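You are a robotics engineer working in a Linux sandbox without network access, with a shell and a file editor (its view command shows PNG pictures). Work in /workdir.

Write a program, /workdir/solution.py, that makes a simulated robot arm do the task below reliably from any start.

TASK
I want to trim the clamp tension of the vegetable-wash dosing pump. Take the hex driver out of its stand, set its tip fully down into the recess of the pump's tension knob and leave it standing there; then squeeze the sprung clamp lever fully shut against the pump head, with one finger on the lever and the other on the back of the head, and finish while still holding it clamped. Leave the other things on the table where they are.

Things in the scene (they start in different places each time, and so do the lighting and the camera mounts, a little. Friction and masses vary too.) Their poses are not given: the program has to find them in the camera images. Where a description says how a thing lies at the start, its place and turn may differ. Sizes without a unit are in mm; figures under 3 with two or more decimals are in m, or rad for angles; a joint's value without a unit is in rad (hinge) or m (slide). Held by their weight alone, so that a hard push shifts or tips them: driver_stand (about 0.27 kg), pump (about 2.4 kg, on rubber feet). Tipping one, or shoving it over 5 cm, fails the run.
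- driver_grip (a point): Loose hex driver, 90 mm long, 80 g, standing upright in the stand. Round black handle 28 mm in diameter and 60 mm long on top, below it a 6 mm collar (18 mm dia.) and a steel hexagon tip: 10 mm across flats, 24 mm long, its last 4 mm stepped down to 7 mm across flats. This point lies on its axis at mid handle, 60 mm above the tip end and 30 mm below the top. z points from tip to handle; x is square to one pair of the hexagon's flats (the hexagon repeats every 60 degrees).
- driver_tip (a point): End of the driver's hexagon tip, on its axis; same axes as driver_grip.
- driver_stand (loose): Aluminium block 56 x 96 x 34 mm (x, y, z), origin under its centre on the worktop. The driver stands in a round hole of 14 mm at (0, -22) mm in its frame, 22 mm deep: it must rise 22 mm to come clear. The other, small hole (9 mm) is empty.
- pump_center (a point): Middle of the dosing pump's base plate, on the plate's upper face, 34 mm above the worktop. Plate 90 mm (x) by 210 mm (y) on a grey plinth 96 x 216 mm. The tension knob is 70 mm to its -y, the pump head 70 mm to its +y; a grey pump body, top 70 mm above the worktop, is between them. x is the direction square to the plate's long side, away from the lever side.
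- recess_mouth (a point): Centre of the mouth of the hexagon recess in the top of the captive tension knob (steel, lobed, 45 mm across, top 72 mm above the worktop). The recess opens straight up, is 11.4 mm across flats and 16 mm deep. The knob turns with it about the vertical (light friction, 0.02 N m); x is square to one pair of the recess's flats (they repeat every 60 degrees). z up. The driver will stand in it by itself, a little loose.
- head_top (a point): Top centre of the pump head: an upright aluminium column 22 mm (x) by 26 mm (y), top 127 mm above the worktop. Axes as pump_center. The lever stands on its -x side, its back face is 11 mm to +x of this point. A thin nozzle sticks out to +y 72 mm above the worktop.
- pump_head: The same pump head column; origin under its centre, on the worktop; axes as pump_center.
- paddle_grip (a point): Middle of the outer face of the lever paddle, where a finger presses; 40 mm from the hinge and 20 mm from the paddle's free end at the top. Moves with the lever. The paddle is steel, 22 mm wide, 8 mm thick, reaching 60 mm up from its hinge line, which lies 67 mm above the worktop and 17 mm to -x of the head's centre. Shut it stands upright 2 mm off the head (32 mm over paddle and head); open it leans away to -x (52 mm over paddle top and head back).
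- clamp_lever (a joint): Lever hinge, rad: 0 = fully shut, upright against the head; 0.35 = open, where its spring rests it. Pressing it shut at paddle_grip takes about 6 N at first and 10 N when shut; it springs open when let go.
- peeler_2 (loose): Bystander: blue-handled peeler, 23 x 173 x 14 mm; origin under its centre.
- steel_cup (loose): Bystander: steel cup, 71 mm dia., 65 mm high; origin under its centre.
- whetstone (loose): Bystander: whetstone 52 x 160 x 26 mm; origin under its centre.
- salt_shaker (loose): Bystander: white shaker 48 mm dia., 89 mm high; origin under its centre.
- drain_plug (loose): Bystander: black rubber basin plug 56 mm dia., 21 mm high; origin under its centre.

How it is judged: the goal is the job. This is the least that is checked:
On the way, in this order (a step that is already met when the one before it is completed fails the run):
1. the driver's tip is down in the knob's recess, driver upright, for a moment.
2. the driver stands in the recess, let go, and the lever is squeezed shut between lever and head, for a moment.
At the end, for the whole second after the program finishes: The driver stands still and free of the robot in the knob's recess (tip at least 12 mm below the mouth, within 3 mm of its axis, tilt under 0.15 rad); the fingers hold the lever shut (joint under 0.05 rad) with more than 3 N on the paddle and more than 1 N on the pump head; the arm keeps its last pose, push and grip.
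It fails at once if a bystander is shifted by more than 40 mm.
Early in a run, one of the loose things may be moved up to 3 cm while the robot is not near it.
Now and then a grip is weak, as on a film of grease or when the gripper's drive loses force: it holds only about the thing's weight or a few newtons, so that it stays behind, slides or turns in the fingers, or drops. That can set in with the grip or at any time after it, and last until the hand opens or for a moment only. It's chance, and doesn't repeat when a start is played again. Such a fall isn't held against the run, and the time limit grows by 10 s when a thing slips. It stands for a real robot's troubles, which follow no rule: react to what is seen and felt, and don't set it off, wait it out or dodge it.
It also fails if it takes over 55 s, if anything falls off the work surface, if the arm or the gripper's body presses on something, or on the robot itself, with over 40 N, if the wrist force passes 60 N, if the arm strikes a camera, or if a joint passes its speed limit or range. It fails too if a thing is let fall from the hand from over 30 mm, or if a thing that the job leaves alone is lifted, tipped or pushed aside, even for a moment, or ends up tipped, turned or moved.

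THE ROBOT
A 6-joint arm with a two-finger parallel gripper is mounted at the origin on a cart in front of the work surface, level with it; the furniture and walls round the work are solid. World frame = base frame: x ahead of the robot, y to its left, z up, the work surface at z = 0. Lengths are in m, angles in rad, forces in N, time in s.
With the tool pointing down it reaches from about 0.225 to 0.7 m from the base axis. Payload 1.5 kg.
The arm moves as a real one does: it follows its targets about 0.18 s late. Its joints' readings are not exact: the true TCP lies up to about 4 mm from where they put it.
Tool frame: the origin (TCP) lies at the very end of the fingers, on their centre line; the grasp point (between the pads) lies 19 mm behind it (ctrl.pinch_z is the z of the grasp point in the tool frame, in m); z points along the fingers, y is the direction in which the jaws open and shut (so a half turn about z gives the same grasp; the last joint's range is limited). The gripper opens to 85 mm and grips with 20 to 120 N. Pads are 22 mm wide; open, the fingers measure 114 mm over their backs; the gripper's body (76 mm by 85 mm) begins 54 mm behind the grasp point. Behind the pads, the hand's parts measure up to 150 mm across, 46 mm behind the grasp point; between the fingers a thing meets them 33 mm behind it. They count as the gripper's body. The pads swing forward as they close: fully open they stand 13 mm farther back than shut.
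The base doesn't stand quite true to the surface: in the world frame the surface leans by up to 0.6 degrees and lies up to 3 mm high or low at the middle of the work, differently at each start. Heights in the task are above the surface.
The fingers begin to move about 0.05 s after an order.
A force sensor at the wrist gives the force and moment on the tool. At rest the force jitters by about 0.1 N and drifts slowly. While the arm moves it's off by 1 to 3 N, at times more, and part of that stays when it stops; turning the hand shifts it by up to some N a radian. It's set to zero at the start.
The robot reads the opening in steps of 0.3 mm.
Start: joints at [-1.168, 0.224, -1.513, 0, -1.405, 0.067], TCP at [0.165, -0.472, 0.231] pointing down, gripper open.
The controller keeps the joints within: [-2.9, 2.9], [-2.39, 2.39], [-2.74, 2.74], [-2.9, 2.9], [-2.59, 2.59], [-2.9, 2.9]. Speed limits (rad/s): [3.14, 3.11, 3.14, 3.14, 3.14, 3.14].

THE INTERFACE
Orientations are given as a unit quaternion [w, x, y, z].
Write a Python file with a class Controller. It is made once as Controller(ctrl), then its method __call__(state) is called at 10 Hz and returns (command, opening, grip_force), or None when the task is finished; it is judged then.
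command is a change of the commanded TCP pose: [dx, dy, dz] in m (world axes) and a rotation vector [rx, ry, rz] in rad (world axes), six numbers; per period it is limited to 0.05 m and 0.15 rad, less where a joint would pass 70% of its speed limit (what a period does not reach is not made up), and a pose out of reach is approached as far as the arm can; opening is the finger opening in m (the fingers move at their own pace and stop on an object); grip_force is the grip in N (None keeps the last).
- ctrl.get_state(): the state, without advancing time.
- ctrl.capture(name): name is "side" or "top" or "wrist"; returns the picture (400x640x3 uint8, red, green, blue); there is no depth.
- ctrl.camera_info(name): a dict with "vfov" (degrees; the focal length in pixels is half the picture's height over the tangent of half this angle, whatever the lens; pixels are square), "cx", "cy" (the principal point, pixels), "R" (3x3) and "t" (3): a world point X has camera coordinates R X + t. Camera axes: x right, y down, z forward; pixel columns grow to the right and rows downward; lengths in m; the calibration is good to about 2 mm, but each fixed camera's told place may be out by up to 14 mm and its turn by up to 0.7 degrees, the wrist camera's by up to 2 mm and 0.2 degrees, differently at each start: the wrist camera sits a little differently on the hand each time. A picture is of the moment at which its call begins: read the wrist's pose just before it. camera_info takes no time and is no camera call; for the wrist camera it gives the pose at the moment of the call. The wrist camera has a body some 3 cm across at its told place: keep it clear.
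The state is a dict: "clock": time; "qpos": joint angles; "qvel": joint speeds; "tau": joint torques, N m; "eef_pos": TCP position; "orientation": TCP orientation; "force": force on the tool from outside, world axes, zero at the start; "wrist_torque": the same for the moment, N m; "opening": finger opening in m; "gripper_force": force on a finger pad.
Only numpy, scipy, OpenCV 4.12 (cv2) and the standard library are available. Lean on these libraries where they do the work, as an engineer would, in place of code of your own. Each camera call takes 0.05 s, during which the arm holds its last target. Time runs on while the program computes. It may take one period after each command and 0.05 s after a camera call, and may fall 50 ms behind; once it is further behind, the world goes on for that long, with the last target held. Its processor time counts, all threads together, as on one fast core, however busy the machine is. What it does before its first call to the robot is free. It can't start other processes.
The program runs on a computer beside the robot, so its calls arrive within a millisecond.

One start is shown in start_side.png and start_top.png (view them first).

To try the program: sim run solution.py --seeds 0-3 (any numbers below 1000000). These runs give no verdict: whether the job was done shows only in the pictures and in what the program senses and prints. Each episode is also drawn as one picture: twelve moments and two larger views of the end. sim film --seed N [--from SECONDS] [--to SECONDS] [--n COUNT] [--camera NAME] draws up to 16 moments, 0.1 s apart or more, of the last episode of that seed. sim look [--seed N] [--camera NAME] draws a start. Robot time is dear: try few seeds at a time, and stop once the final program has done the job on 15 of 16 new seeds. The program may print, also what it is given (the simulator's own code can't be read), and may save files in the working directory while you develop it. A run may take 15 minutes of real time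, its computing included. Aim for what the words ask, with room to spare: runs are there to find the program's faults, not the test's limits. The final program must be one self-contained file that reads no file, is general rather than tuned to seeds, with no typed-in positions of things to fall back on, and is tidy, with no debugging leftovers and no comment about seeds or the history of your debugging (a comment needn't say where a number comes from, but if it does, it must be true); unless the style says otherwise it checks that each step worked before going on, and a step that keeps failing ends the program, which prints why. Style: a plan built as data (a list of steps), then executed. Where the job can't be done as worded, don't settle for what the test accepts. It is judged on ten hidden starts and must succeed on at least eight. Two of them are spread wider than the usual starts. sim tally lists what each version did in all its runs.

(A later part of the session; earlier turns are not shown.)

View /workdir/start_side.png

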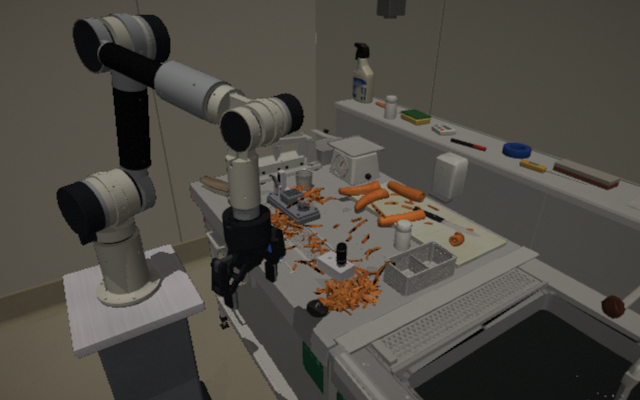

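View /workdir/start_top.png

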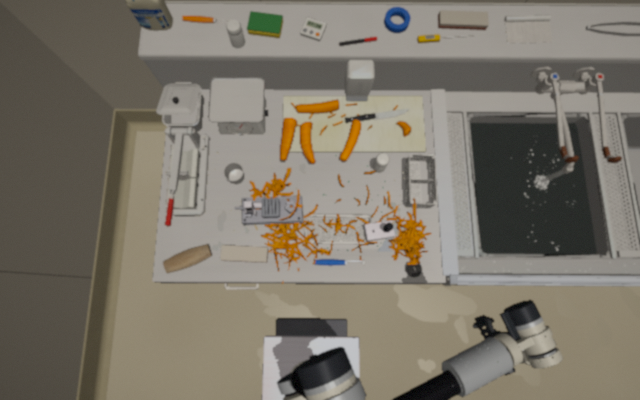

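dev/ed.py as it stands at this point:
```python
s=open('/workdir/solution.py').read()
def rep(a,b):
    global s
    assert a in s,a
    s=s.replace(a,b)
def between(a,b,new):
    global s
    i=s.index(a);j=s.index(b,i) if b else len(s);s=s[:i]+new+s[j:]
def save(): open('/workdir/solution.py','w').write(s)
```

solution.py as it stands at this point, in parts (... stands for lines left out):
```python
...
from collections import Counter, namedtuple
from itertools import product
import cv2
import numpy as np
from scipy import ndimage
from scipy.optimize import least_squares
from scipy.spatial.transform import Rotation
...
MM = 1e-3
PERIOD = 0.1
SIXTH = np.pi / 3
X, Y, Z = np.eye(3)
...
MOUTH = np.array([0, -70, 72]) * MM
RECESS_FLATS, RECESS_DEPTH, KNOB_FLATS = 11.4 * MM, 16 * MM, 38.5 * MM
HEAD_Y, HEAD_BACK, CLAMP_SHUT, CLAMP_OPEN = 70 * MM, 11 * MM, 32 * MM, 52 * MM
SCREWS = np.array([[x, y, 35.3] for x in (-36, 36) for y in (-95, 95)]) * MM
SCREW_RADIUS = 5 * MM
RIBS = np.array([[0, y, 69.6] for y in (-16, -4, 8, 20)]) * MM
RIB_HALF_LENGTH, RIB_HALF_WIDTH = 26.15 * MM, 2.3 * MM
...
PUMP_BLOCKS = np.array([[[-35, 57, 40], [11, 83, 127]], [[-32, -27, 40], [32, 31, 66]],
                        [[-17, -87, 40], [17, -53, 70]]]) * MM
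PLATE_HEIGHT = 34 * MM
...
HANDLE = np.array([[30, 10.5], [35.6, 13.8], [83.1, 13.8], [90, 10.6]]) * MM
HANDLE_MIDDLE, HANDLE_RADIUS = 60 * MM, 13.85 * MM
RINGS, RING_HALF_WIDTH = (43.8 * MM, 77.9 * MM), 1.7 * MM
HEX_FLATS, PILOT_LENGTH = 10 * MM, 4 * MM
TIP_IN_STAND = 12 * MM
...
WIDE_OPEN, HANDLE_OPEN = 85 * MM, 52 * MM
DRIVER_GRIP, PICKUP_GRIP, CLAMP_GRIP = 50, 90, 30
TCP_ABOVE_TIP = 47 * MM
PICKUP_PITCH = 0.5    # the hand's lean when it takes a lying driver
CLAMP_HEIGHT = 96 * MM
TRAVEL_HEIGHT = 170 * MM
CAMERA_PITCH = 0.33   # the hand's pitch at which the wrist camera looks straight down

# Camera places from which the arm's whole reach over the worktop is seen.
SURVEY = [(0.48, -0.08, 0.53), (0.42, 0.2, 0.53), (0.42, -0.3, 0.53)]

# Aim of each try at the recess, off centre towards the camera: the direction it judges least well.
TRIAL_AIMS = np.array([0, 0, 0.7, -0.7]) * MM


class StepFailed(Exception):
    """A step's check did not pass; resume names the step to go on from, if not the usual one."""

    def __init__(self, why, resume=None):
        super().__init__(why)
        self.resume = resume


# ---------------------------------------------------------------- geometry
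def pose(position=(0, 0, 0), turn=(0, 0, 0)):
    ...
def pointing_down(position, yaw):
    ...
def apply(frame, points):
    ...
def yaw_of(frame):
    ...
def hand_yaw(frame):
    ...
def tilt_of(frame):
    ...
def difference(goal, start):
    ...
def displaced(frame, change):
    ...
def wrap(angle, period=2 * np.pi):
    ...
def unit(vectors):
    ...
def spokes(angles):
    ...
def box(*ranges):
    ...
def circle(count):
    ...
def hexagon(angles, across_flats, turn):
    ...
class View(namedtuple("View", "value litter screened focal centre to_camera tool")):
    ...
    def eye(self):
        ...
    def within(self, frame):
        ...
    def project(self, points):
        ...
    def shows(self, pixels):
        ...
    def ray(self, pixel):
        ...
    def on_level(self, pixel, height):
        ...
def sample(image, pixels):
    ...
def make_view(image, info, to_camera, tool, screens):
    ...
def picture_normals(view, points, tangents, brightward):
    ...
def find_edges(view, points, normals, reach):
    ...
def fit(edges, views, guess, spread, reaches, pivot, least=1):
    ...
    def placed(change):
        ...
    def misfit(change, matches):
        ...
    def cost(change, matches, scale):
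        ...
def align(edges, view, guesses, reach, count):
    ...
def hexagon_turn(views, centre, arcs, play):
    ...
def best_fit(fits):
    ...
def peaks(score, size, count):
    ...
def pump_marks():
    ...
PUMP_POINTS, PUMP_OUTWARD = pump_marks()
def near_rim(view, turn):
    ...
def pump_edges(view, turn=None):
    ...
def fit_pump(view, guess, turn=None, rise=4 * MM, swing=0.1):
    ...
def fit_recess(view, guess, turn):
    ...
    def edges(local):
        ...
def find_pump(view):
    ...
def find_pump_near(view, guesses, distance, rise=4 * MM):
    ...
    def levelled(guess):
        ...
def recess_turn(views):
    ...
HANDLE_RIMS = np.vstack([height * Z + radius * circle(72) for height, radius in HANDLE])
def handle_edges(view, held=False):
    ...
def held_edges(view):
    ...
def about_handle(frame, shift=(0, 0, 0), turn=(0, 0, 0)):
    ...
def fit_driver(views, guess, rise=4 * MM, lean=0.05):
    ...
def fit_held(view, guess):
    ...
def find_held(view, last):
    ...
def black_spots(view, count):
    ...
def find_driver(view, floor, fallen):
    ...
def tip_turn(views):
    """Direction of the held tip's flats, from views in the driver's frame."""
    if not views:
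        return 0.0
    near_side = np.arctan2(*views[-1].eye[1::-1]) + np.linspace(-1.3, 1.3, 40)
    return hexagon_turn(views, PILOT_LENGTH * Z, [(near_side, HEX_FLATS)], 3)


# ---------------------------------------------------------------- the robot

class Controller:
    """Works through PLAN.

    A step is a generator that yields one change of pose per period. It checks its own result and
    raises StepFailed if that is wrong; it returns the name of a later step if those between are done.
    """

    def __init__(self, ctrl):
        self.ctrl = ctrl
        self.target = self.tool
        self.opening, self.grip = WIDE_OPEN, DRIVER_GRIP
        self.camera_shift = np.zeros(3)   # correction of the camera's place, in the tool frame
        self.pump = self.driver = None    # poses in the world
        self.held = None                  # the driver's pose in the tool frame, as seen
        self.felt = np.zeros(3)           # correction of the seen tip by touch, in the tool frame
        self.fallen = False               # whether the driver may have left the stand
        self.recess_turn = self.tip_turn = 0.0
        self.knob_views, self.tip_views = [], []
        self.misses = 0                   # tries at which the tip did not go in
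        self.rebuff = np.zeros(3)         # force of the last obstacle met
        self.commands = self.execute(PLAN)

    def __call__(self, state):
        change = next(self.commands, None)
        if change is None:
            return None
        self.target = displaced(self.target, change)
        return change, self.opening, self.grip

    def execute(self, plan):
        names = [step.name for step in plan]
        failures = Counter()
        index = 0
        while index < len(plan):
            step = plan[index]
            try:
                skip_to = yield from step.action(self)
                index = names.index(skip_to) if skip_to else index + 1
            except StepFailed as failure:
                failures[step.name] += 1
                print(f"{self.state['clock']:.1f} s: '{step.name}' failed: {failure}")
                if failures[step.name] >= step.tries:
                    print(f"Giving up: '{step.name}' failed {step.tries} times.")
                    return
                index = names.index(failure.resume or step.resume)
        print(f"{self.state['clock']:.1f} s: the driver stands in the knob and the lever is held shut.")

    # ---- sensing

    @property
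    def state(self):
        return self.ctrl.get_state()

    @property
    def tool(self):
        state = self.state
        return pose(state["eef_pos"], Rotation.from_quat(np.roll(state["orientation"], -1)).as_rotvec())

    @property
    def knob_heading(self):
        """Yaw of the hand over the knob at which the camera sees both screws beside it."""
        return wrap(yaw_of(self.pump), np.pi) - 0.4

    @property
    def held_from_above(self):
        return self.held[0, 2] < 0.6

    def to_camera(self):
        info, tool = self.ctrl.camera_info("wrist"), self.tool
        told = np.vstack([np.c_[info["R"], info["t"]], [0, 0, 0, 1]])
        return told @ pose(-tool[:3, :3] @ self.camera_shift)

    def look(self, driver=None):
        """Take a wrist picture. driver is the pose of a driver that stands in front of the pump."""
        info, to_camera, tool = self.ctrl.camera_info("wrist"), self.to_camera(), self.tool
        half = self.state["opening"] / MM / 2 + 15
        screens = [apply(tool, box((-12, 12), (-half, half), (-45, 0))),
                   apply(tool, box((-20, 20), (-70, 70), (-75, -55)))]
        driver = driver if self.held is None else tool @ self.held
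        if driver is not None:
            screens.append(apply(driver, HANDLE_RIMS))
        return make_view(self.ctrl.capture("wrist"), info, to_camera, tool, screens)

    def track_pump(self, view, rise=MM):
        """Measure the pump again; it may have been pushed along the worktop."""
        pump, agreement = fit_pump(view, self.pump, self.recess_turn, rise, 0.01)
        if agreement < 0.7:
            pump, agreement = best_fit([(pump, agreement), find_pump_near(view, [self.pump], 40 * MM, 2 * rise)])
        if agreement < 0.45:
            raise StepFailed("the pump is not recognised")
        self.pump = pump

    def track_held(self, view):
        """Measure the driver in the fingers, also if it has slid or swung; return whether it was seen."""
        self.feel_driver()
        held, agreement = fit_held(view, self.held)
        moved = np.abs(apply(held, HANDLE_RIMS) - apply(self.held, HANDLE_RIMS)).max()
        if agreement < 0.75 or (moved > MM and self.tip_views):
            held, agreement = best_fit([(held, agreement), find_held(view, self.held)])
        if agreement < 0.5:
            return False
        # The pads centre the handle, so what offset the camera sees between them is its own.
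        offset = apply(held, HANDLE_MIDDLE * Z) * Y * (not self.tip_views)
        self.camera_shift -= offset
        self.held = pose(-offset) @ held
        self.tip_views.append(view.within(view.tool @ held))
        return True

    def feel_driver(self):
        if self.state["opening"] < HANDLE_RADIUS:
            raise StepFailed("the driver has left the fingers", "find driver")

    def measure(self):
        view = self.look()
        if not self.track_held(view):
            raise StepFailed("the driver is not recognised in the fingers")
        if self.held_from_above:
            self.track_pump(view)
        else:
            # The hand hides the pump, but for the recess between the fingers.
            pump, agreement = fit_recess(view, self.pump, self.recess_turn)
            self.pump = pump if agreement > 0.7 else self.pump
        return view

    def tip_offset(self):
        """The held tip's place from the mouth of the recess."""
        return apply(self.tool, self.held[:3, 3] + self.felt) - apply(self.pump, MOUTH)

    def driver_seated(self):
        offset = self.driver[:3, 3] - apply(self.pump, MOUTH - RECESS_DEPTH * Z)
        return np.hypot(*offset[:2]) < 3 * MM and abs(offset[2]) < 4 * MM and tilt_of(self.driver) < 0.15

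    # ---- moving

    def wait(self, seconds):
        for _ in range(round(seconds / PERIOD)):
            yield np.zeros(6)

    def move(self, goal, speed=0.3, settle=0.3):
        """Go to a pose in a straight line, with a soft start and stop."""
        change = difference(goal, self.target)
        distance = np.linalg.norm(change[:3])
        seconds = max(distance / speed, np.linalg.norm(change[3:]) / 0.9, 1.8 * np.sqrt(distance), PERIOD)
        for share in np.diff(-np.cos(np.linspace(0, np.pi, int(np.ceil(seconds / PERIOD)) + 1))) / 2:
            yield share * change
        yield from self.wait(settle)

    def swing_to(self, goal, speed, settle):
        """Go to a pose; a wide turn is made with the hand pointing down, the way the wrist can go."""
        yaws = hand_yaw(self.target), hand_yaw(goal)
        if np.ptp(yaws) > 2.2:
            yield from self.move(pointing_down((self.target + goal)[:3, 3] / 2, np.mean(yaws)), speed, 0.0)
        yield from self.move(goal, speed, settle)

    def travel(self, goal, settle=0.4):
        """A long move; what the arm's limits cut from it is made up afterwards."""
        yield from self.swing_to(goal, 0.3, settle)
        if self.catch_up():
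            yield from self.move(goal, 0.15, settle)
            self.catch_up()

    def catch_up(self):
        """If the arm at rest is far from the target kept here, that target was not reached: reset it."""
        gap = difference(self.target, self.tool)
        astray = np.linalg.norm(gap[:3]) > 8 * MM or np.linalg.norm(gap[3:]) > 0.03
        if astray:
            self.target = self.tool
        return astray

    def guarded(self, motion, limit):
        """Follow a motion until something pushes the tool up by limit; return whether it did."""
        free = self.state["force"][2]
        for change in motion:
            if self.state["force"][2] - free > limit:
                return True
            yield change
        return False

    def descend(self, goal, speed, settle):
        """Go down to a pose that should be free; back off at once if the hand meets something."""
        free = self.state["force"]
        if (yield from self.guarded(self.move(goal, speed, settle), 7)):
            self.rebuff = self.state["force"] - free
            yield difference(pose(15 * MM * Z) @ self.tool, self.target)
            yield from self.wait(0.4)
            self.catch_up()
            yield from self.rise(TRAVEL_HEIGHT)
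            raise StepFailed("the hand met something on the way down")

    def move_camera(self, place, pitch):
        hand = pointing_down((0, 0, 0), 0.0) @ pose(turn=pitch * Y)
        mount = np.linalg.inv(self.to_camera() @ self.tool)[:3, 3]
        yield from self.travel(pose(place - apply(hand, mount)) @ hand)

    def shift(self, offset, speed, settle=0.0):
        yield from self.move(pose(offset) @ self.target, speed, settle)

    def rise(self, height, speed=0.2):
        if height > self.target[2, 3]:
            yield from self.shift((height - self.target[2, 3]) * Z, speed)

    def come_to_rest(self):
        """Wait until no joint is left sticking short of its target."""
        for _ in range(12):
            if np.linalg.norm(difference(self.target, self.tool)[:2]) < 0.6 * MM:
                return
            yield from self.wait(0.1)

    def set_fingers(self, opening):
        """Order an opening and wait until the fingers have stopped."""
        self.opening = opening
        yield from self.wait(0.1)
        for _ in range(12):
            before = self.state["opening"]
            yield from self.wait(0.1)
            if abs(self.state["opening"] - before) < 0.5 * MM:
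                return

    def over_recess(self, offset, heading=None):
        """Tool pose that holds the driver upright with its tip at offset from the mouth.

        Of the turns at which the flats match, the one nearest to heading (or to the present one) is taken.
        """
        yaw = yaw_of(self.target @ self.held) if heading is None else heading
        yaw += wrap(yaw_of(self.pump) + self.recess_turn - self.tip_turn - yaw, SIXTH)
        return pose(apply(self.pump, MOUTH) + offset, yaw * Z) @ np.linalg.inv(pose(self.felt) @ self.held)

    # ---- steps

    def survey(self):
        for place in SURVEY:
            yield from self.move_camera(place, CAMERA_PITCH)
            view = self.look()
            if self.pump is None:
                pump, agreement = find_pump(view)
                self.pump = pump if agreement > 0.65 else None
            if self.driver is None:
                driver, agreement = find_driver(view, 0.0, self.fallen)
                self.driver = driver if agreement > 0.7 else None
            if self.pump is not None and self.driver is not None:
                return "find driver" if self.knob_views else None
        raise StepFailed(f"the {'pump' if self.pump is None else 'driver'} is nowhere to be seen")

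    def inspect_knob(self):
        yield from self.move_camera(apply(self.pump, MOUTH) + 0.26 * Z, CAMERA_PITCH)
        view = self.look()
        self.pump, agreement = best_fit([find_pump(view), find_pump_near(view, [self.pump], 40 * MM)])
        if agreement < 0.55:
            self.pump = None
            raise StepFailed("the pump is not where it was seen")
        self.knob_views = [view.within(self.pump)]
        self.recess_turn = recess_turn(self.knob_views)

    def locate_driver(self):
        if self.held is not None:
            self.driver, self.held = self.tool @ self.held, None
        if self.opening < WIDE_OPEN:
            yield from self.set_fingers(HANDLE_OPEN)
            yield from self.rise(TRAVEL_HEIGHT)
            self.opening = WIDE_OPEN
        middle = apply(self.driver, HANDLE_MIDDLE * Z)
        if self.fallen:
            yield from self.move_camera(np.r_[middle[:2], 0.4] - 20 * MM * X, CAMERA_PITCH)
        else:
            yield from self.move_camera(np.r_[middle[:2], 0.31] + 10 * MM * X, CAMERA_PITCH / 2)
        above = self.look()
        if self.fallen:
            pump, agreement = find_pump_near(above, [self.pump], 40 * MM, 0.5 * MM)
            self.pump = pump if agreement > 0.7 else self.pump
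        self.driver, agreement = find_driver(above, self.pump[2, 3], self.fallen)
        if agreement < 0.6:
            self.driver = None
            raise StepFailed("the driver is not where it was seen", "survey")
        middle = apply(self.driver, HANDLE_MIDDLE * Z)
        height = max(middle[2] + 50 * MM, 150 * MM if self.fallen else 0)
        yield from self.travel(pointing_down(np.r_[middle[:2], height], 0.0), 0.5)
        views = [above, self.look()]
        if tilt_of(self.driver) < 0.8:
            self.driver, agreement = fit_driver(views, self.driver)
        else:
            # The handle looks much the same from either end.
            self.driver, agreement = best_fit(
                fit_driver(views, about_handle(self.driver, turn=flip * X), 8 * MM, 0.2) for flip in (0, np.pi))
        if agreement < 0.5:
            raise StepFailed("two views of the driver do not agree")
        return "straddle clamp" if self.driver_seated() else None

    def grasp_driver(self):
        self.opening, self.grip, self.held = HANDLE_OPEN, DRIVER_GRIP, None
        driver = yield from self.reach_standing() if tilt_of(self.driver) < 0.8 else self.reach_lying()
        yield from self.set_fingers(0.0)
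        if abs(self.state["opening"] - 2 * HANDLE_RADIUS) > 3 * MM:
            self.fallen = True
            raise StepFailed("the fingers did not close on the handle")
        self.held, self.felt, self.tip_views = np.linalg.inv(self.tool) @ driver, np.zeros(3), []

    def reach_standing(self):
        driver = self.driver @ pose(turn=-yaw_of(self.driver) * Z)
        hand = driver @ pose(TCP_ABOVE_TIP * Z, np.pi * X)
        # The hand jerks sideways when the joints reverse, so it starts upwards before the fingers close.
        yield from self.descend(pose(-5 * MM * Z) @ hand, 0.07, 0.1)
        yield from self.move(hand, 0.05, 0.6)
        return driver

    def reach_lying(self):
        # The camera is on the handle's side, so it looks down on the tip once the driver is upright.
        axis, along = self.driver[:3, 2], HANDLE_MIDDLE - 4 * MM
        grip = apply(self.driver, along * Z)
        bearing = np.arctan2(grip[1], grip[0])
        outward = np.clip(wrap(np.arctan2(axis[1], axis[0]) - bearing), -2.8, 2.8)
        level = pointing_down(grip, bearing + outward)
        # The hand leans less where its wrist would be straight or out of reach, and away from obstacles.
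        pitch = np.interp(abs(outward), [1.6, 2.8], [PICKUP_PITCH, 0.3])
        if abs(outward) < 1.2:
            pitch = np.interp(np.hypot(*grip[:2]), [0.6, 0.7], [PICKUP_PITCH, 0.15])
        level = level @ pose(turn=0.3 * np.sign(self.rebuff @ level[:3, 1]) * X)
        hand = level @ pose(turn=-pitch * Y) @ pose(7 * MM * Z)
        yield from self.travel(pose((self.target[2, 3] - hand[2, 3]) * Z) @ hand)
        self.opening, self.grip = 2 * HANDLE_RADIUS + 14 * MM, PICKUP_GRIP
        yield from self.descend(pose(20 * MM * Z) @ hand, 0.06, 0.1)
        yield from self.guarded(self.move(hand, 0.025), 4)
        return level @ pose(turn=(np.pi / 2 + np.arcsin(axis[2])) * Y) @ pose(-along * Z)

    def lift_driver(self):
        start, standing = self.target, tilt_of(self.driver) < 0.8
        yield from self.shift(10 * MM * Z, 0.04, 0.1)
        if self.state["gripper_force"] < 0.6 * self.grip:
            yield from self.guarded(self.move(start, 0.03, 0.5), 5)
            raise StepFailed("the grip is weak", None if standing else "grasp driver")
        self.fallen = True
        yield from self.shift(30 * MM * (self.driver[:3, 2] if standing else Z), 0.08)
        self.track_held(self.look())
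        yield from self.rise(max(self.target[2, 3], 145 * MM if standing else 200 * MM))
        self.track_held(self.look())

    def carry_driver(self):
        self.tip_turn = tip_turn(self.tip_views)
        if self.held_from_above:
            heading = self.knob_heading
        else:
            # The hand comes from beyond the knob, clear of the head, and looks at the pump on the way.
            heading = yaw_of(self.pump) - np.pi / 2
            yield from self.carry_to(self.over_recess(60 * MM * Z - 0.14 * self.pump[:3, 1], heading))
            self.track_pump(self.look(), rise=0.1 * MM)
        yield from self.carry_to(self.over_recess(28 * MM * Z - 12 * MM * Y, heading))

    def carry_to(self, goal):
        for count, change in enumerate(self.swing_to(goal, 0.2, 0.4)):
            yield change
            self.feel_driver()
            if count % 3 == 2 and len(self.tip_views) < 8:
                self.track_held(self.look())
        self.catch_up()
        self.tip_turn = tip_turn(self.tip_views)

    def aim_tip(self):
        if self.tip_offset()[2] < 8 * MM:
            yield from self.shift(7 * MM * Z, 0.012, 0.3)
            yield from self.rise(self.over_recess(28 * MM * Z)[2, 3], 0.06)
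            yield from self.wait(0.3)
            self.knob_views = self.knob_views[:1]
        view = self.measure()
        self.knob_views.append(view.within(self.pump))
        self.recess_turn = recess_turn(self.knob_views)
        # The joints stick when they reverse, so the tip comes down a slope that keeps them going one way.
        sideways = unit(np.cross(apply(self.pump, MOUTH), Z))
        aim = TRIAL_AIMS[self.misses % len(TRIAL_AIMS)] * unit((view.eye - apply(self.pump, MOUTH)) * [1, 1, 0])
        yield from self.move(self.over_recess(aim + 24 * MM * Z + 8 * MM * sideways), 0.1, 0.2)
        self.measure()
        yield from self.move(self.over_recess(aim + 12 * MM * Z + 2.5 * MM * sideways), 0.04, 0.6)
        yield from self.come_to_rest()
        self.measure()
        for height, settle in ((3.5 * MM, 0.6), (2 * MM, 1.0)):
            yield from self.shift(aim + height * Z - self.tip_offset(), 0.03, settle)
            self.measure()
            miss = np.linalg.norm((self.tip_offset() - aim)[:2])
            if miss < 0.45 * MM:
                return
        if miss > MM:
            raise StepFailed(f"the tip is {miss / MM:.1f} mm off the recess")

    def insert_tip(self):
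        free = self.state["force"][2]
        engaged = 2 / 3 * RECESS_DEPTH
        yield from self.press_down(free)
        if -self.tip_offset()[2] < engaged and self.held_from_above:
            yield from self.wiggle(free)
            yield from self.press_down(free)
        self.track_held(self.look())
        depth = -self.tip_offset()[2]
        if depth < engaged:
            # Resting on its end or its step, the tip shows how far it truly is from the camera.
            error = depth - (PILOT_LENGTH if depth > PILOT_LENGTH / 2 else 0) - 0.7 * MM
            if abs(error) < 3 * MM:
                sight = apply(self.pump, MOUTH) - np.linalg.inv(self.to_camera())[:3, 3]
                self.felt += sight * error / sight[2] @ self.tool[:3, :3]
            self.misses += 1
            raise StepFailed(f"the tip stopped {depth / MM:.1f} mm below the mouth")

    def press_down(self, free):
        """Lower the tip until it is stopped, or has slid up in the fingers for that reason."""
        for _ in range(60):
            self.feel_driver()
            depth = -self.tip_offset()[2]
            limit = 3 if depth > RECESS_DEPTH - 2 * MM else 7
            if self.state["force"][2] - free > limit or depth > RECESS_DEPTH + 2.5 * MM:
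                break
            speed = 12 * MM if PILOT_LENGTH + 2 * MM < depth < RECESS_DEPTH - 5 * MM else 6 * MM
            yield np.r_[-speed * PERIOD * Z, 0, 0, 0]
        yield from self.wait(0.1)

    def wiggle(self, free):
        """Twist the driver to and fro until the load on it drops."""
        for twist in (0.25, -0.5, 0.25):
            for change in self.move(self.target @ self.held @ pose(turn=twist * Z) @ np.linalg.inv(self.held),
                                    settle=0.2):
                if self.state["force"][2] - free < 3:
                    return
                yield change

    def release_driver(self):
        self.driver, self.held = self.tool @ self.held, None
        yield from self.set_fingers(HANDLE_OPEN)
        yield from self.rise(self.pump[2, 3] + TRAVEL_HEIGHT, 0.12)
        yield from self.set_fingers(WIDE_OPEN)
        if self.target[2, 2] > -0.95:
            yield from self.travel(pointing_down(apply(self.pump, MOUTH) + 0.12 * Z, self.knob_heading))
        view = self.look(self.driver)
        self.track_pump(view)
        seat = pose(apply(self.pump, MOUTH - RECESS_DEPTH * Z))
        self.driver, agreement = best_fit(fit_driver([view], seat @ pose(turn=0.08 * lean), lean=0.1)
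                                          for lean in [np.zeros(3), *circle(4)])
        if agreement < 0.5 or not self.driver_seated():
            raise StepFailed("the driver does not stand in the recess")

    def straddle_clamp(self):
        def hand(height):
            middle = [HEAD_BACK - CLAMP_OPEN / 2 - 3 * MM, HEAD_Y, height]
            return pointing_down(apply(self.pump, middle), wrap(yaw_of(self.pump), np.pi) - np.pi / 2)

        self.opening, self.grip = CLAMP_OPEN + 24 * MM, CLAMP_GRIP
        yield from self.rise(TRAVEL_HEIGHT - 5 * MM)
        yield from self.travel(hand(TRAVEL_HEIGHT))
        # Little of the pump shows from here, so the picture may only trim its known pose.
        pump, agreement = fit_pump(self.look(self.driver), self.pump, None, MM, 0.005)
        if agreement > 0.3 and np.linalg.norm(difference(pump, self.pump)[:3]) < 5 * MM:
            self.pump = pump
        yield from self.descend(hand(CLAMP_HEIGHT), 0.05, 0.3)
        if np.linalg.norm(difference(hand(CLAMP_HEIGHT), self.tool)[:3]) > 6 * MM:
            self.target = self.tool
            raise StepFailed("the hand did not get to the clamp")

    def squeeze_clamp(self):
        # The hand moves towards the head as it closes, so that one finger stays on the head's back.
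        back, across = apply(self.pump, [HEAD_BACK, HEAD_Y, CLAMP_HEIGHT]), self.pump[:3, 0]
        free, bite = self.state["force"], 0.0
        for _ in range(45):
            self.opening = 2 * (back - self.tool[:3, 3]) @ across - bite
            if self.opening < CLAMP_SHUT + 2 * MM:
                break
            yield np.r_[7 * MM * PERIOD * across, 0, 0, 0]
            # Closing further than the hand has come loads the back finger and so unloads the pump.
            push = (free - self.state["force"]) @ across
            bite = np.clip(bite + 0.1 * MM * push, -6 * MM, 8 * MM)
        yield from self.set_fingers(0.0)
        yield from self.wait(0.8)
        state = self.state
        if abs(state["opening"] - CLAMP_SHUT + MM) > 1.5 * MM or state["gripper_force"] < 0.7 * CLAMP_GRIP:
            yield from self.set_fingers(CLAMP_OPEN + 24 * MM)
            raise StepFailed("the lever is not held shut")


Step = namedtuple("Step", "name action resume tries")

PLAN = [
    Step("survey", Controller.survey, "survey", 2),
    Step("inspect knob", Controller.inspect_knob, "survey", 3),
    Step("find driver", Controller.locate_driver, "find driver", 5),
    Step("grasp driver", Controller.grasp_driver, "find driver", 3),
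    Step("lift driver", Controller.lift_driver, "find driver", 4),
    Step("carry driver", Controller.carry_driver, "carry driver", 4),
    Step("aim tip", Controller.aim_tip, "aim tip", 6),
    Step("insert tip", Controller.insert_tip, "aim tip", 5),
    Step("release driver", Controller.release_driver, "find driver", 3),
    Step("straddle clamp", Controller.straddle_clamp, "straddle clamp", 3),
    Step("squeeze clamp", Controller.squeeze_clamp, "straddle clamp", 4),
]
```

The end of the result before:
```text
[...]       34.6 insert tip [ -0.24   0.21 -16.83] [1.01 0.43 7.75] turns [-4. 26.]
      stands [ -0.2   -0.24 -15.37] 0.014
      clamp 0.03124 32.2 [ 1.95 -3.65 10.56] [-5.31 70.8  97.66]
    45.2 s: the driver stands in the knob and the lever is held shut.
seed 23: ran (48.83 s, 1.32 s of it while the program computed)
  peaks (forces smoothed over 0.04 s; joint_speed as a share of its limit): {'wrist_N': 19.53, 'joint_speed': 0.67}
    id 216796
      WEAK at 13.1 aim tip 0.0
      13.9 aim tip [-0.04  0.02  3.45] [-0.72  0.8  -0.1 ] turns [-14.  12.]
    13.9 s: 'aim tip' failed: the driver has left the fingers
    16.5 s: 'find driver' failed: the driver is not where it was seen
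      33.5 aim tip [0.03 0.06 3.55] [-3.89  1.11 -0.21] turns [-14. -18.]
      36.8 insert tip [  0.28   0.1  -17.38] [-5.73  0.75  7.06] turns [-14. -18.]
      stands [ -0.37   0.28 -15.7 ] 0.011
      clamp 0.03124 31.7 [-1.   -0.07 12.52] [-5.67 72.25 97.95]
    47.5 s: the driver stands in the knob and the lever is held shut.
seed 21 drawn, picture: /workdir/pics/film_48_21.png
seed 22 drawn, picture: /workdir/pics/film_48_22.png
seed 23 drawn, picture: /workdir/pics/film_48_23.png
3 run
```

```bash
cd /workdir/dev; python3 - <<'E'
from ed import *
between("# Aim of each try","\n\nclass StepFailed",'''# Tries at the recess: a shift towards the camera (the direction it judges least well) and a twist.
TRIALS = [(0.0, 0.0), (0.0, 0.3), (0.7 * MM, -0.2), (-0.7 * MM, 0.1), (0.0, 0.5)]
''')
rep("aim = TRIAL_AIMS[self.misses % len(TRIAL_AIMS)] * unit","aim = TRIALS[self.misses][0] * unit")
rep('''        yaw += wrap(yaw_of(self.pump) + self.recess_turn - self.tip_turn - yaw, SIXTH)''','''        matched = yaw_of(self.pump) + self.recess_turn - self.tip_turn + TRIALS[self.misses][1]
        yaw += wrap(matched - yaw, SIXTH)''')
rep('''Controller.insert_tip, "aim tip", 5)''','''Controller.insert_tip, "aim tip", len(TRIALS))''')
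rep("self.move(self.over_recess(aim + 24","self.descend(self.over_recess(aim + 24")
rep("self.move(self.over_recess(aim + 12","self.descend(self.over_recess(aim + 12")
rep("self.shift(aim + height * Z - self.tip_offset(), 0.03, settle)","self.descend(pose(aim + height * Z - self.tip_offset()) @ self.target, 0.03, settle)")
rep('''    def carry_to(self, goal):
''','''    def carry_to(self, goal):
        tip = self.held[:3, 3]
''')
rep('''                self.track_held(self.look())
        self.catch_up()''','''                self.track_held(self.look())
            if np.linalg.norm(self.held[:3, 3] - tip) > 10 * MM:
                raise StepFailed("the driver has slid in the fingers")
        self.catch_up()''')
rep('"carry driver", 4)','"carry driver", 6)')
save()
E
cd ..; awk 'length>118{print FILENAME": "FNR}' solution.py; python3 -m pyflakes solution.py 2>&1 | head; sed -n '1,75p;/^class Controller/,$p' solution.py
```

```text
"""Stand the hex driver in the pump's tension knob, then hold the clamp lever shut.

The pump and the driver are found by fitting their edges in wrist-camera pictures. The tip is
aimed from pictures that show both, so that errors of the arm and of the camera mount cancel.
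The job is the list PLAN at the end of the file. Poses are 4x4 matrices; units are m, rad, N, s.
"""
from collections import Counter, namedtuple
from itertools import product

import cv2
import numpy as np
from scipy import ndimage
from scipy.optimize import least_squares
from scipy.spatial.transform import Rotation

cv2.setNumThreads(1)

MM = 1e-3
PERIOD = 0.1
SIXTH = np.pi / 3
X, Y, Z = np.eye(3)

# Pump, from the worktop under the middle of its plate.
MOUTH = np.array([0, -70, 72]) * MM
RECESS_FLATS, RECESS_DEPTH, KNOB_FLATS = 11.4 * MM, 16 * MM, 38.5 * MM
HEAD_Y, HEAD_BACK, CLAMP_SHUT, CLAMP_OPEN = 70 * MM, 11 * MM, 32 * MM, 52 * MM
SCREWS = np.array([[x, y, 35.3] for x in (-36, 36) for y in (-95, 95)]) * MM
SCREW_RADIUS = 5 * MM
RIBS = np.array([[0, y, 69.6] for y in (-16, -4, 8, 20)]) * MM
RIB_HALF_LENGTH, RIB_HALF_WIDTH = 26.15 * MM, 2.3 * MM
# Opposite corners of the tall parts that can hide a screw: head with lever, body, knob.
PUMP_BLOCKS = np.array([[[-35, 57, 40], [11, 83, 127]], [[-32, -27, 40], [32, 31, 66]],
                        [[-17, -87, 40], [17, -53, 70]]]) * MM
PLATE_HEIGHT = 34 * MM

# Driver, from the end of its tip. The handle's profile is (height, radius); it has two grey rings.
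HANDLE = np.array([[30, 10.5], [35.6, 13.8], [83.1, 13.8], [90, 10.6]]) * MM
HANDLE_MIDDLE, HANDLE_RADIUS = 60 * MM, 13.85 * MM
RINGS, RING_HALF_WIDTH = (43.8 * MM, 77.9 * MM), 1.7 * MM
HEX_FLATS, PILOT_LENGTH = 10 * MM, 4 * MM
TIP_IN_STAND = 12 * MM

# Hand.
WIDE_OPEN, HANDLE_OPEN = 85 * MM, 52 * MM
DRIVER_GRIP, PICKUP_GRIP, CLAMP_GRIP = 50, 90, 30
TCP_ABOVE_TIP = 47 * MM
PICKUP_PITCH = 0.5    # the hand's lean when it takes a lying driver
CLAMP_HEIGHT = 96 * MM
TRAVEL_HEIGHT = 170 * MM
CAMERA_PITCH = 0.33   # the hand's pitch at which the wrist camera looks straight down

# Camera places from which the arm's whole reach over the worktop is seen.
SURVEY = [(0.48, -0.08, 0.53), (0.42, 0.2, 0.53), (0.42, -0.3, 0.53)]

# Tries at the recess: a shift towards the camera (the direction it judges least well) and a twist.
TRIALS = [(0.0, 0.0), (0.0, 0.3), (0.7 * MM, -0.2), (-0.7 * MM, 0.1), (0.0, 0.5)]


class StepFailed(Exception):
    """A step's check did not pass; resume names the step to go on from, if not the usual one."""

    def __init__(self, why, resume=None):
        super().__init__(why)
        self.resume = resume


# ---------------------------------------------------------------- geometry

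def pose(position=(0, 0, 0), turn=(0, 0, 0)):
    result = np.eye(4)
    result[:3, :3] = cv2.Rodrigues(np.array(turn, float))[0]
    result[:3, 3] = position
    return result


class Controller:
    """Works through PLAN.

    A step is a generator that yields one change of pose per period. It checks its own result and
    raises StepFailed if that is wrong; it returns the name of a later step if those between are done.
    """

    def __init__(self, ctrl):
        self.ctrl = ctrl
        self.target = self.tool
        self.opening, self.grip = WIDE_OPEN, DRIVER_GRIP
        self.camera_shift = np.zeros(3)   # correction of the camera's place, in the tool frame
        self.pump = self.driver = None    # poses in the world
        self.held = None                  # the driver's pose in the tool frame, as seen
        self.felt = np.zeros(3)           # correction of the seen tip by touch, in the tool frame
        self.fallen = False               # whether the driver may have left the stand
        self.recess_turn = self.tip_turn = 0.0
        self.knob_views, self.tip_views = [], []
        self.misses = 0                   # tries at which the tip did not go in
        self.rebuff = np.zeros(3)         # force of the last obstacle met
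        self.commands = self.execute(PLAN)

    def __call__(self, state):
        change = next(self.commands, None)
        if change is None:
            return None
        self.target = displaced(self.target, change)
        return change, self.opening, self.grip

    def execute(self, plan):
        names = [step.name for step in plan]
        failures = Counter()
        index = 0
        while index < len(plan):
            step = plan[index]
            try:
                skip_to = yield from step.action(self)
                index = names.index(skip_to) if skip_to else index + 1
            except StepFailed as failure:
                failures[step.name] += 1
                print(f"{self.state['clock']:.1f} s: '{step.name}' failed: {failure}")
                if failures[step.name] >= step.tries:
                    print(f"Giving up: '{step.name}' failed {step.tries} times.")
                    return
                index = names.index(failure.resume or step.resume)
        print(f"{self.state['clock']:.1f} s: the driver stands in the knob and the lever is held shut.")

    # ---- sensing

    @property
    def state(self):
        return self.ctrl.get_state()

    @property
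    def tool(self):
        state = self.state
        return pose(state["eef_pos"], Rotation.from_quat(np.roll(state["orientation"], -1)).as_rotvec())

    @property
    def knob_heading(self):
        """Yaw of the hand over the knob at which the camera sees both screws beside it."""
        return wrap(yaw_of(self.pump), np.pi) - 0.4

    @property
    def held_from_above(self):
        return self.held[0, 2] < 0.6

    def to_camera(self):
        info, tool = self.ctrl.camera_info("wrist"), self.tool
        told = np.vstack([np.c_[info["R"], info["t"]], [0, 0, 0, 1]])
        return told @ pose(-tool[:3, :3] @ self.camera_shift)

    def look(self, driver=None):
        """Take a wrist picture. driver is the pose of a driver that stands in front of the pump."""
        info, to_camera, tool = self.ctrl.camera_info("wrist"), self.to_camera(), self.tool
        half = self.state["opening"] / MM / 2 + 15
        screens = [apply(tool, box((-12, 12), (-half, half), (-45, 0))),
                   apply(tool, box((-20, 20), (-70, 70), (-75, -55)))]
        driver = driver if self.held is None else tool @ self.held
        if driver is not None:
            screens.append(apply(driver, HANDLE_RIMS))
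        return make_view(self.ctrl.capture("wrist"), info, to_camera, tool, screens)

    def track_pump(self, view, rise=MM):
        """Measure the pump again; it may have been pushed along the worktop."""
        pump, agreement = fit_pump(view, self.pump, self.recess_turn, rise, 0.01)
        if agreement < 0.7:
            pump, agreement = best_fit([(pump, agreement), find_pump_near(view, [self.pump], 40 * MM, 2 * rise)])
        if agreement < 0.45:
            raise StepFailed("the pump is not recognised")
        self.pump = pump

    def track_held(self, view):
        """Measure the driver in the fingers, also if it has slid or swung; return whether it was seen."""
        self.feel_driver()
        held, agreement = fit_held(view, self.held)
        moved = np.abs(apply(held, HANDLE_RIMS) - apply(self.held, HANDLE_RIMS)).max()
        if agreement < 0.75 or (moved > MM and self.tip_views):
            held, agreement = best_fit([(held, agreement), find_held(view, self.held)])
        if agreement < 0.5:
            return False
        # The pads centre the handle, so what offset the camera sees between them is its own.
        offset = apply(held, HANDLE_MIDDLE * Z) * Y * (not self.tip_views)
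        self.camera_shift -= offset
        self.held = pose(-offset) @ held
        self.tip_views.append(view.within(view.tool @ held))
        return True

    def feel_driver(self):
        if self.state["opening"] < HANDLE_RADIUS:
            raise StepFailed("the driver has left the fingers", "find driver")

    def measure(self):
        view = self.look()
        if not self.track_held(view):
            raise StepFailed("the driver is not recognised in the fingers")
        if self.held_from_above:
            self.track_pump(view)
        else:
            # The hand hides the pump, but for the recess between the fingers.
            pump, agreement = fit_recess(view, self.pump, self.recess_turn)
            self.pump = pump if agreement > 0.7 else self.pump
        return view

    def tip_offset(self):
        """The held tip's place from the mouth of the recess."""
        return apply(self.tool, self.held[:3, 3] + self.felt) - apply(self.pump, MOUTH)

    def driver_seated(self):
        offset = self.driver[:3, 3] - apply(self.pump, MOUTH - RECESS_DEPTH * Z)
        return np.hypot(*offset[:2]) < 3 * MM and abs(offset[2]) < 4 * MM and tilt_of(self.driver) < 0.15

    # ---- moving

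    def wait(self, seconds):
        for _ in range(round(seconds / PERIOD)):
            yield np.zeros(6)

    def move(self, goal, speed=0.3, settle=0.3):
        """Go to a pose in a straight line, with a soft start and stop."""
        change = difference(goal, self.target)
        distance = np.linalg.norm(change[:3])
        seconds = max(distance / speed, np.linalg.norm(change[3:]) / 0.9, 1.8 * np.sqrt(distance), PERIOD)
        for share in np.diff(-np.cos(np.linspace(0, np.pi, int(np.ceil(seconds / PERIOD)) + 1))) / 2:
            yield share * change
        yield from self.wait(settle)

    def swing_to(self, goal, speed, settle):
        """Go to a pose; a wide turn is made with the hand pointing down, the way the wrist can go."""
        yaws = hand_yaw(self.target), hand_yaw(goal)
        if np.ptp(yaws) > 2.2:
            yield from self.move(pointing_down((self.target + goal)[:3, 3] / 2, np.mean(yaws)), speed, 0.0)
        yield from self.move(goal, speed, settle)

    def travel(self, goal, settle=0.4):
        """A long move; what the arm's limits cut from it is made up afterwards."""
        yield from self.swing_to(goal, 0.3, settle)
        if self.catch_up():
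            yield from self.move(goal, 0.15, settle)
            self.catch_up()

    def catch_up(self):
        """If the arm at rest is far from the target kept here, that target was not reached: reset it."""
        gap = difference(self.target, self.tool)
        astray = np.linalg.norm(gap[:3]) > 8 * MM or np.linalg.norm(gap[3:]) > 0.03
        if astray:
            self.target = self.tool
        return astray

    def guarded(self, motion, limit):
        """Follow a motion until something pushes the tool up by limit; return whether it did."""
        free = self.state["force"][2]
        for change in motion:
            if self.state["force"][2] - free > limit:
                return True
            yield change
        return False

    def descend(self, goal, speed, settle):
        """Go down to a pose that should be free; back off at once if the hand meets something."""
        free = self.state["force"]
        if (yield from self.guarded(self.move(goal, speed, settle), 7)):
            self.rebuff = self.state["force"] - free
            yield difference(pose(15 * MM * Z) @ self.tool, self.target)
            yield from self.wait(0.4)
            self.catch_up()
            yield from self.rise(TRAVEL_HEIGHT)
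            raise StepFailed("the hand met something on the way down")

    def move_camera(self, place, pitch):
        hand = pointing_down((0, 0, 0), 0.0) @ pose(turn=pitch * Y)
        mount = np.linalg.inv(self.to_camera() @ self.tool)[:3, 3]
        yield from self.travel(pose(place - apply(hand, mount)) @ hand)

    def shift(self, offset, speed, settle=0.0):
        yield from self.move(pose(offset) @ self.target, speed, settle)

    def rise(self, height, speed=0.2):
        if height > self.target[2, 3]:
            yield from self.shift((height - self.target[2, 3]) * Z, speed)

    def come_to_rest(self):
        """Wait until no joint is left sticking short of its target."""
        for _ in range(12):
            if np.linalg.norm(difference(self.target, self.tool)[:2]) < 0.6 * MM:
                return
            yield from self.wait(0.1)

    def set_fingers(self, opening):
        """Order an opening and wait until the fingers have stopped."""
        self.opening = opening
        yield from self.wait(0.1)
        for _ in range(12):
            before = self.state["opening"]
            yield from self.wait(0.1)
            if abs(self.state["opening"] - before) < 0.5 * MM:
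                return

    def over_recess(self, offset, heading=None):
        """Tool pose that holds the driver upright with its tip at offset from the mouth.

        Of the turns at which the flats match, the one nearest to heading (or to the present one) is taken.
        """
        yaw = yaw_of(self.target @ self.held) if heading is None else heading
        matched = yaw_of(self.pump) + self.recess_turn - self.tip_turn + TRIALS[self.misses][1]
        yaw += wrap(matched - yaw, SIXTH)
        return pose(apply(self.pump, MOUTH) + offset, yaw * Z) @ np.linalg.inv(pose(self.felt) @ self.held)

    # ---- steps

    def survey(self):
        for place in SURVEY:
            yield from self.move_camera(place, CAMERA_PITCH)
            view = self.look()
            if self.pump is None:
                pump, agreement = find_pump(view)
                self.pump = pump if agreement > 0.65 else None
            if self.driver is None:
                driver, agreement = find_driver(view, 0.0, self.fallen)
                self.driver = driver if agreement > 0.7 else None
            if self.pump is not None and self.driver is not None:
                return "find driver" if self.knob_views else None
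        raise StepFailed(f"the {'pump' if self.pump is None else 'driver'} is nowhere to be seen")

    def inspect_knob(self):
        yield from self.move_camera(apply(self.pump, MOUTH) + 0.26 * Z, CAMERA_PITCH)
        view = self.look()
        self.pump, agreement = best_fit([find_pump(view), find_pump_near(view, [self.pump], 40 * MM)])
        if agreement < 0.55:
            self.pump = None
            raise StepFailed("the pump is not where it was seen")
        self.knob_views = [view.within(self.pump)]
        self.recess_turn = recess_turn(self.knob_views)

    def locate_driver(self):
        if self.held is not None:
            self.driver, self.held = self.tool @ self.held, None
        if self.opening < WIDE_OPEN:
            yield from self.set_fingers(HANDLE_OPEN)
            yield from self.rise(TRAVEL_HEIGHT)
            self.opening = WIDE_OPEN
        middle = apply(self.driver, HANDLE_MIDDLE * Z)
        if self.fallen:
            yield from self.move_camera(np.r_[middle[:2], 0.4] - 20 * MM * X, CAMERA_PITCH)
        else:
            yield from self.move_camera(np.r_[middle[:2], 0.31] + 10 * MM * X, CAMERA_PITCH / 2)
        above = self.look()
        if self.fallen:
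            pump, agreement = find_pump_near(above, [self.pump], 40 * MM, 0.5 * MM)
            self.pump = pump if agreement > 0.7 else self.pump
        self.driver, agreement = find_driver(above, self.pump[2, 3], self.fallen)
        if agreement < 0.6:
            self.driver = None
            raise StepFailed("the driver is not where it was seen", "survey")
        middle = apply(self.driver, HANDLE_MIDDLE * Z)
        height = max(middle[2] + 50 * MM, 150 * MM if self.fallen else 0)
        yield from self.travel(pointing_down(np.r_[middle[:2], height], 0.0), 0.5)
        views = [above, self.look()]
        if tilt_of(self.driver) < 0.8:
            self.driver, agreement = fit_driver(views, self.driver)
        else:
            # The handle looks much the same from either end.
            self.driver, agreement = best_fit(
                fit_driver(views, about_handle(self.driver, turn=flip * X), 8 * MM, 0.2) for flip in (0, np.pi))
        if agreement < 0.5:
            raise StepFailed("two views of the driver do not agree")
        return "straddle clamp" if self.driver_seated() else None

    def grasp_driver(self):
        self.opening, self.grip, self.held = HANDLE_OPEN, DRIVER_GRIP, None
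        driver = yield from self.reach_standing() if tilt_of(self.driver) < 0.8 else self.reach_lying()
        yield from self.set_fingers(0.0)
        if abs(self.state["opening"] - 2 * HANDLE_RADIUS) > 3 * MM:
            self.fallen = True
            raise StepFailed("the fingers did not close on the handle")
        self.held, self.felt, self.tip_views = np.linalg.inv(self.tool) @ driver, np.zeros(3), []

    def reach_standing(self):
        driver = self.driver @ pose(turn=-yaw_of(self.driver) * Z)
        hand = driver @ pose(TCP_ABOVE_TIP * Z, np.pi * X)
        # The hand jerks sideways when the joints reverse, so it starts upwards before the fingers close.
        yield from self.descend(pose(-5 * MM * Z) @ hand, 0.07, 0.1)
        yield from self.move(hand, 0.05, 0.6)
        return driver

    def reach_lying(self):
        # The camera is on the handle's side, so it looks down on the tip once the driver is upright.
        axis, along = self.driver[:3, 2], HANDLE_MIDDLE - 4 * MM
        grip = apply(self.driver, along * Z)
        bearing = np.arctan2(grip[1], grip[0])
        outward = np.clip(wrap(np.arctan2(axis[1], axis[0]) - bearing), -2.8, 2.8)
        level = pointing_down(grip, bearing + outward)
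        # The hand leans less where its wrist would be straight or out of reach, and away from obstacles.
        pitch = np.interp(abs(outward), [1.6, 2.8], [PICKUP_PITCH, 0.3])
        if abs(outward) < 1.2:
            pitch = np.interp(np.hypot(*grip[:2]), [0.6, 0.7], [PICKUP_PITCH, 0.15])
        level = level @ pose(turn=0.3 * np.sign(self.rebuff @ level[:3, 1]) * X)
        hand = level @ pose(turn=-pitch * Y) @ pose(7 * MM * Z)
        yield from self.travel(pose((self.target[2, 3] - hand[2, 3]) * Z) @ hand)
        self.opening, self.grip = 2 * HANDLE_RADIUS + 14 * MM, PICKUP_GRIP
        yield from self.descend(pose(20 * MM * Z) @ hand, 0.06, 0.1)
        yield from self.guarded(self.move(hand, 0.025), 4)
        return level @ pose(turn=(np.pi / 2 + np.arcsin(axis[2])) * Y) @ pose(-along * Z)

    def lift_driver(self):
        start, standing = self.target, tilt_of(self.driver) < 0.8
        yield from self.shift(10 * MM * Z, 0.04, 0.1)
        if self.state["gripper_force"] < 0.6 * self.grip:
            yield from self.guarded(self.move(start, 0.03, 0.5), 5)
            raise StepFailed("the grip is weak", None if standing else "grasp driver")
        self.fallen = True
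        yield from self.shift(30 * MM * (self.driver[:3, 2] if standing else Z), 0.08)
        self.track_held(self.look())
        yield from self.rise(max(self.target[2, 3], 145 * MM if standing else 200 * MM))
        self.track_held(self.look())

    def carry_driver(self):
        self.tip_turn = tip_turn(self.tip_views)
        if self.held_from_above:
            heading = self.knob_heading
        else:
            # The hand comes from beyond the knob, clear of the head, and looks at the pump on the way.
            heading = yaw_of(self.pump) - np.pi / 2
            yield from self.carry_to(self.over_recess(60 * MM * Z - 0.14 * self.pump[:3, 1], heading))
            self.track_pump(self.look(), rise=0.1 * MM)
        yield from self.carry_to(self.over_recess(28 * MM * Z - 12 * MM * Y, heading))

    def carry_to(self, goal):
        tip = self.held[:3, 3]
        for count, change in enumerate(self.swing_to(goal, 0.2, 0.4)):
            yield change
            self.feel_driver()
            if count % 3 == 2 and len(self.tip_views) < 8:
                self.track_held(self.look())
            if np.linalg.norm(self.held[:3, 3] - tip) > 10 * MM:
                raise StepFailed("the driver has slid in the fingers")
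        self.catch_up()
        self.tip_turn = tip_turn(self.tip_views)

    def aim_tip(self):
        if self.tip_offset()[2] < 8 * MM:
            yield from self.shift(7 * MM * Z, 0.012, 0.3)
            yield from self.rise(self.over_recess(28 * MM * Z)[2, 3], 0.06)
            yield from self.wait(0.3)
            self.knob_views = self.knob_views[:1]
        view = self.measure()
        self.knob_views.append(view.within(self.pump))
        self.recess_turn = recess_turn(self.knob_views)
        # The joints stick when they reverse, so the tip comes down a slope that keeps them going one way.
        sideways = unit(np.cross(apply(self.pump, MOUTH), Z))
        aim = TRIALS[self.misses][0] * unit((view.eye - apply(self.pump, MOUTH)) * [1, 1, 0])
        yield from self.descend(self.over_recess(aim + 24 * MM * Z + 8 * MM * sideways), 0.1, 0.2)
        self.measure()
        yield from self.descend(self.over_recess(aim + 12 * MM * Z + 2.5 * MM * sideways), 0.04, 0.6)
        yield from self.come_to_rest()
        self.measure()
        for height, settle in ((3.5 * MM, 0.6), (2 * MM, 1.0)):
            yield from self.descend(pose(aim + height * Z - self.tip_offset()) @ self.target, 0.03, settle)
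            self.measure()
            miss = np.linalg.norm((self.tip_offset() - aim)[:2])
            if miss < 0.45 * MM:
                return
        if miss > MM:
            raise StepFailed(f"the tip is {miss / MM:.1f} mm off the recess")

    def insert_tip(self):
        free = self.state["force"][2]
        engaged = 2 / 3 * RECESS_DEPTH
        yield from self.press_down(free)
        if -self.tip_offset()[2] < engaged and self.held_from_above:
            yield from self.wiggle(free)
            yield from self.press_down(free)
        self.track_held(self.look())
        depth = -self.tip_offset()[2]
        if depth < engaged:
            # Resting on its end or its step, the tip shows how far it truly is from the camera.
            error = depth - (PILOT_LENGTH if depth > PILOT_LENGTH / 2 else 0) - 0.7 * MM
            if abs(error) < 3 * MM:
                sight = apply(self.pump, MOUTH) - np.linalg.inv(self.to_camera())[:3, 3]
                self.felt += sight * error / sight[2] @ self.tool[:3, :3]
            self.misses += 1
            raise StepFailed(f"the tip stopped {depth / MM:.1f} mm below the mouth")

    def press_down(self, free):
        """Lower the tip until it is stopped, or has slid up in the fingers for that reason."""
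        for _ in range(60):
            self.feel_driver()
            depth = -self.tip_offset()[2]
            limit = 3 if depth > RECESS_DEPTH - 2 * MM else 7
            if self.state["force"][2] - free > limit or depth > RECESS_DEPTH + 2.5 * MM:
                break
            speed = 12 * MM if PILOT_LENGTH + 2 * MM < depth < RECESS_DEPTH - 5 * MM else 6 * MM
            yield np.r_[-speed * PERIOD * Z, 0, 0, 0]
        yield from self.wait(0.1)

    def wiggle(self, free):
        """Twist the driver to and fro until the load on it drops."""
        for twist in (0.25, -0.5, 0.25):
            for change in self.move(self.target @ self.held @ pose(turn=twist * Z) @ np.linalg.inv(self.held),
                                    settle=0.2):
                if self.state["force"][2] - free < 3:
                    return
                yield change

    def release_driver(self):
        self.driver, self.held = self.tool @ self.held, None
        yield from self.set_fingers(HANDLE_OPEN)
        yield from self.rise(self.pump[2, 3] + TRAVEL_HEIGHT, 0.12)
        yield from self.set_fingers(WIDE_OPEN)
        if self.target[2, 2] > -0.95:
            yield from self.travel(pointing_down(apply(self.pump, MOUTH) + 0.12 * Z, self.knob_heading))
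        view = self.look(self.driver)
        self.track_pump(view)
        seat = pose(apply(self.pump, MOUTH - RECESS_DEPTH * Z))
        self.driver, agreement = best_fit(fit_driver([view], seat @ pose(turn=0.08 * lean), lean=0.1)
                                          for lean in [np.zeros(3), *circle(4)])
        if agreement < 0.5 or not self.driver_seated():
            raise StepFailed("the driver does not stand in the recess")

    def straddle_clamp(self):
        def hand(height):
            middle = [HEAD_BACK - CLAMP_OPEN / 2 - 3 * MM, HEAD_Y, height]
            return pointing_down(apply(self.pump, middle), wrap(yaw_of(self.pump), np.pi) - np.pi / 2)

        self.opening, self.grip = CLAMP_OPEN + 24 * MM, CLAMP_GRIP
        yield from self.rise(TRAVEL_HEIGHT - 5 * MM)
        yield from self.travel(hand(TRAVEL_HEIGHT))
        # Little of the pump shows from here, so the picture may only trim its known pose.
        pump, agreement = fit_pump(self.look(self.driver), self.pump, None, MM, 0.005)
        if agreement > 0.3 and np.linalg.norm(difference(pump, self.pump)[:3]) < 5 * MM:
            self.pump = pump
        yield from self.descend(hand(CLAMP_HEIGHT), 0.05, 0.3)
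        if np.linalg.norm(difference(hand(CLAMP_HEIGHT), self.tool)[:3]) > 6 * MM:
            self.target = self.tool
            raise StepFailed("the hand did not get to the clamp")

    def squeeze_clamp(self):
        # The hand moves towards the head as it closes, so that one finger stays on the head's back.
        back, across = apply(self.pump, [HEAD_BACK, HEAD_Y, CLAMP_HEIGHT]), self.pump[:3, 0]
        free, bite = self.state["force"], 0.0
        for _ in range(45):
            self.opening = 2 * (back - self.tool[:3, 3]) @ across - bite
            if self.opening < CLAMP_SHUT + 2 * MM:
                break
            yield np.r_[7 * MM * PERIOD * across, 0, 0, 0]
            # Closing further than the hand has come loads the back finger and so unloads the pump.
            push = (free - self.state["force"]) @ across
            bite = np.clip(bite + 0.1 * MM * push, -6 * MM, 8 * MM)
        yield from self.set_fingers(0.0)
        yield from self.wait(0.8)
        state = self.state
        if abs(state["opening"] - CLAMP_SHUT + MM) > 1.5 * MM or state["gripper_force"] < 0.7 * CLAMP_GRIP:
            yield from self.set_fingers(CLAMP_OPEN + 24 * MM)
            raise StepFailed("the lever is not held shut")


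Step = namedtuple("Step", "name action resume tries")

PLAN = [
    Step("survey", Controller.survey, "survey", 2),
    Step("inspect knob", Controller.inspect_knob, "survey", 3),
    Step("find driver", Controller.locate_driver, "find driver", 5),
    Step("grasp driver", Controller.grasp_driver, "find driver", 3),
    Step("lift driver", Controller.lift_driver, "find driver", 4),
    Step("carry driver", Controller.carry_driver, "carry driver", 6),
    Step("aim tip", Controller.aim_tip, "aim tip", 6),
    Step("insert tip", Controller.insert_tip, "aim tip", len(TRIALS)),
    Step("release driver", Controller.release_driver, "find driver", 3),
    Step("straddle clamp", Controller.straddle_clamp, "straddle clamp", 3),
    Step("squeeze clamp", Controller.squeeze_clamp, "straddle clamp", 4),
]
```

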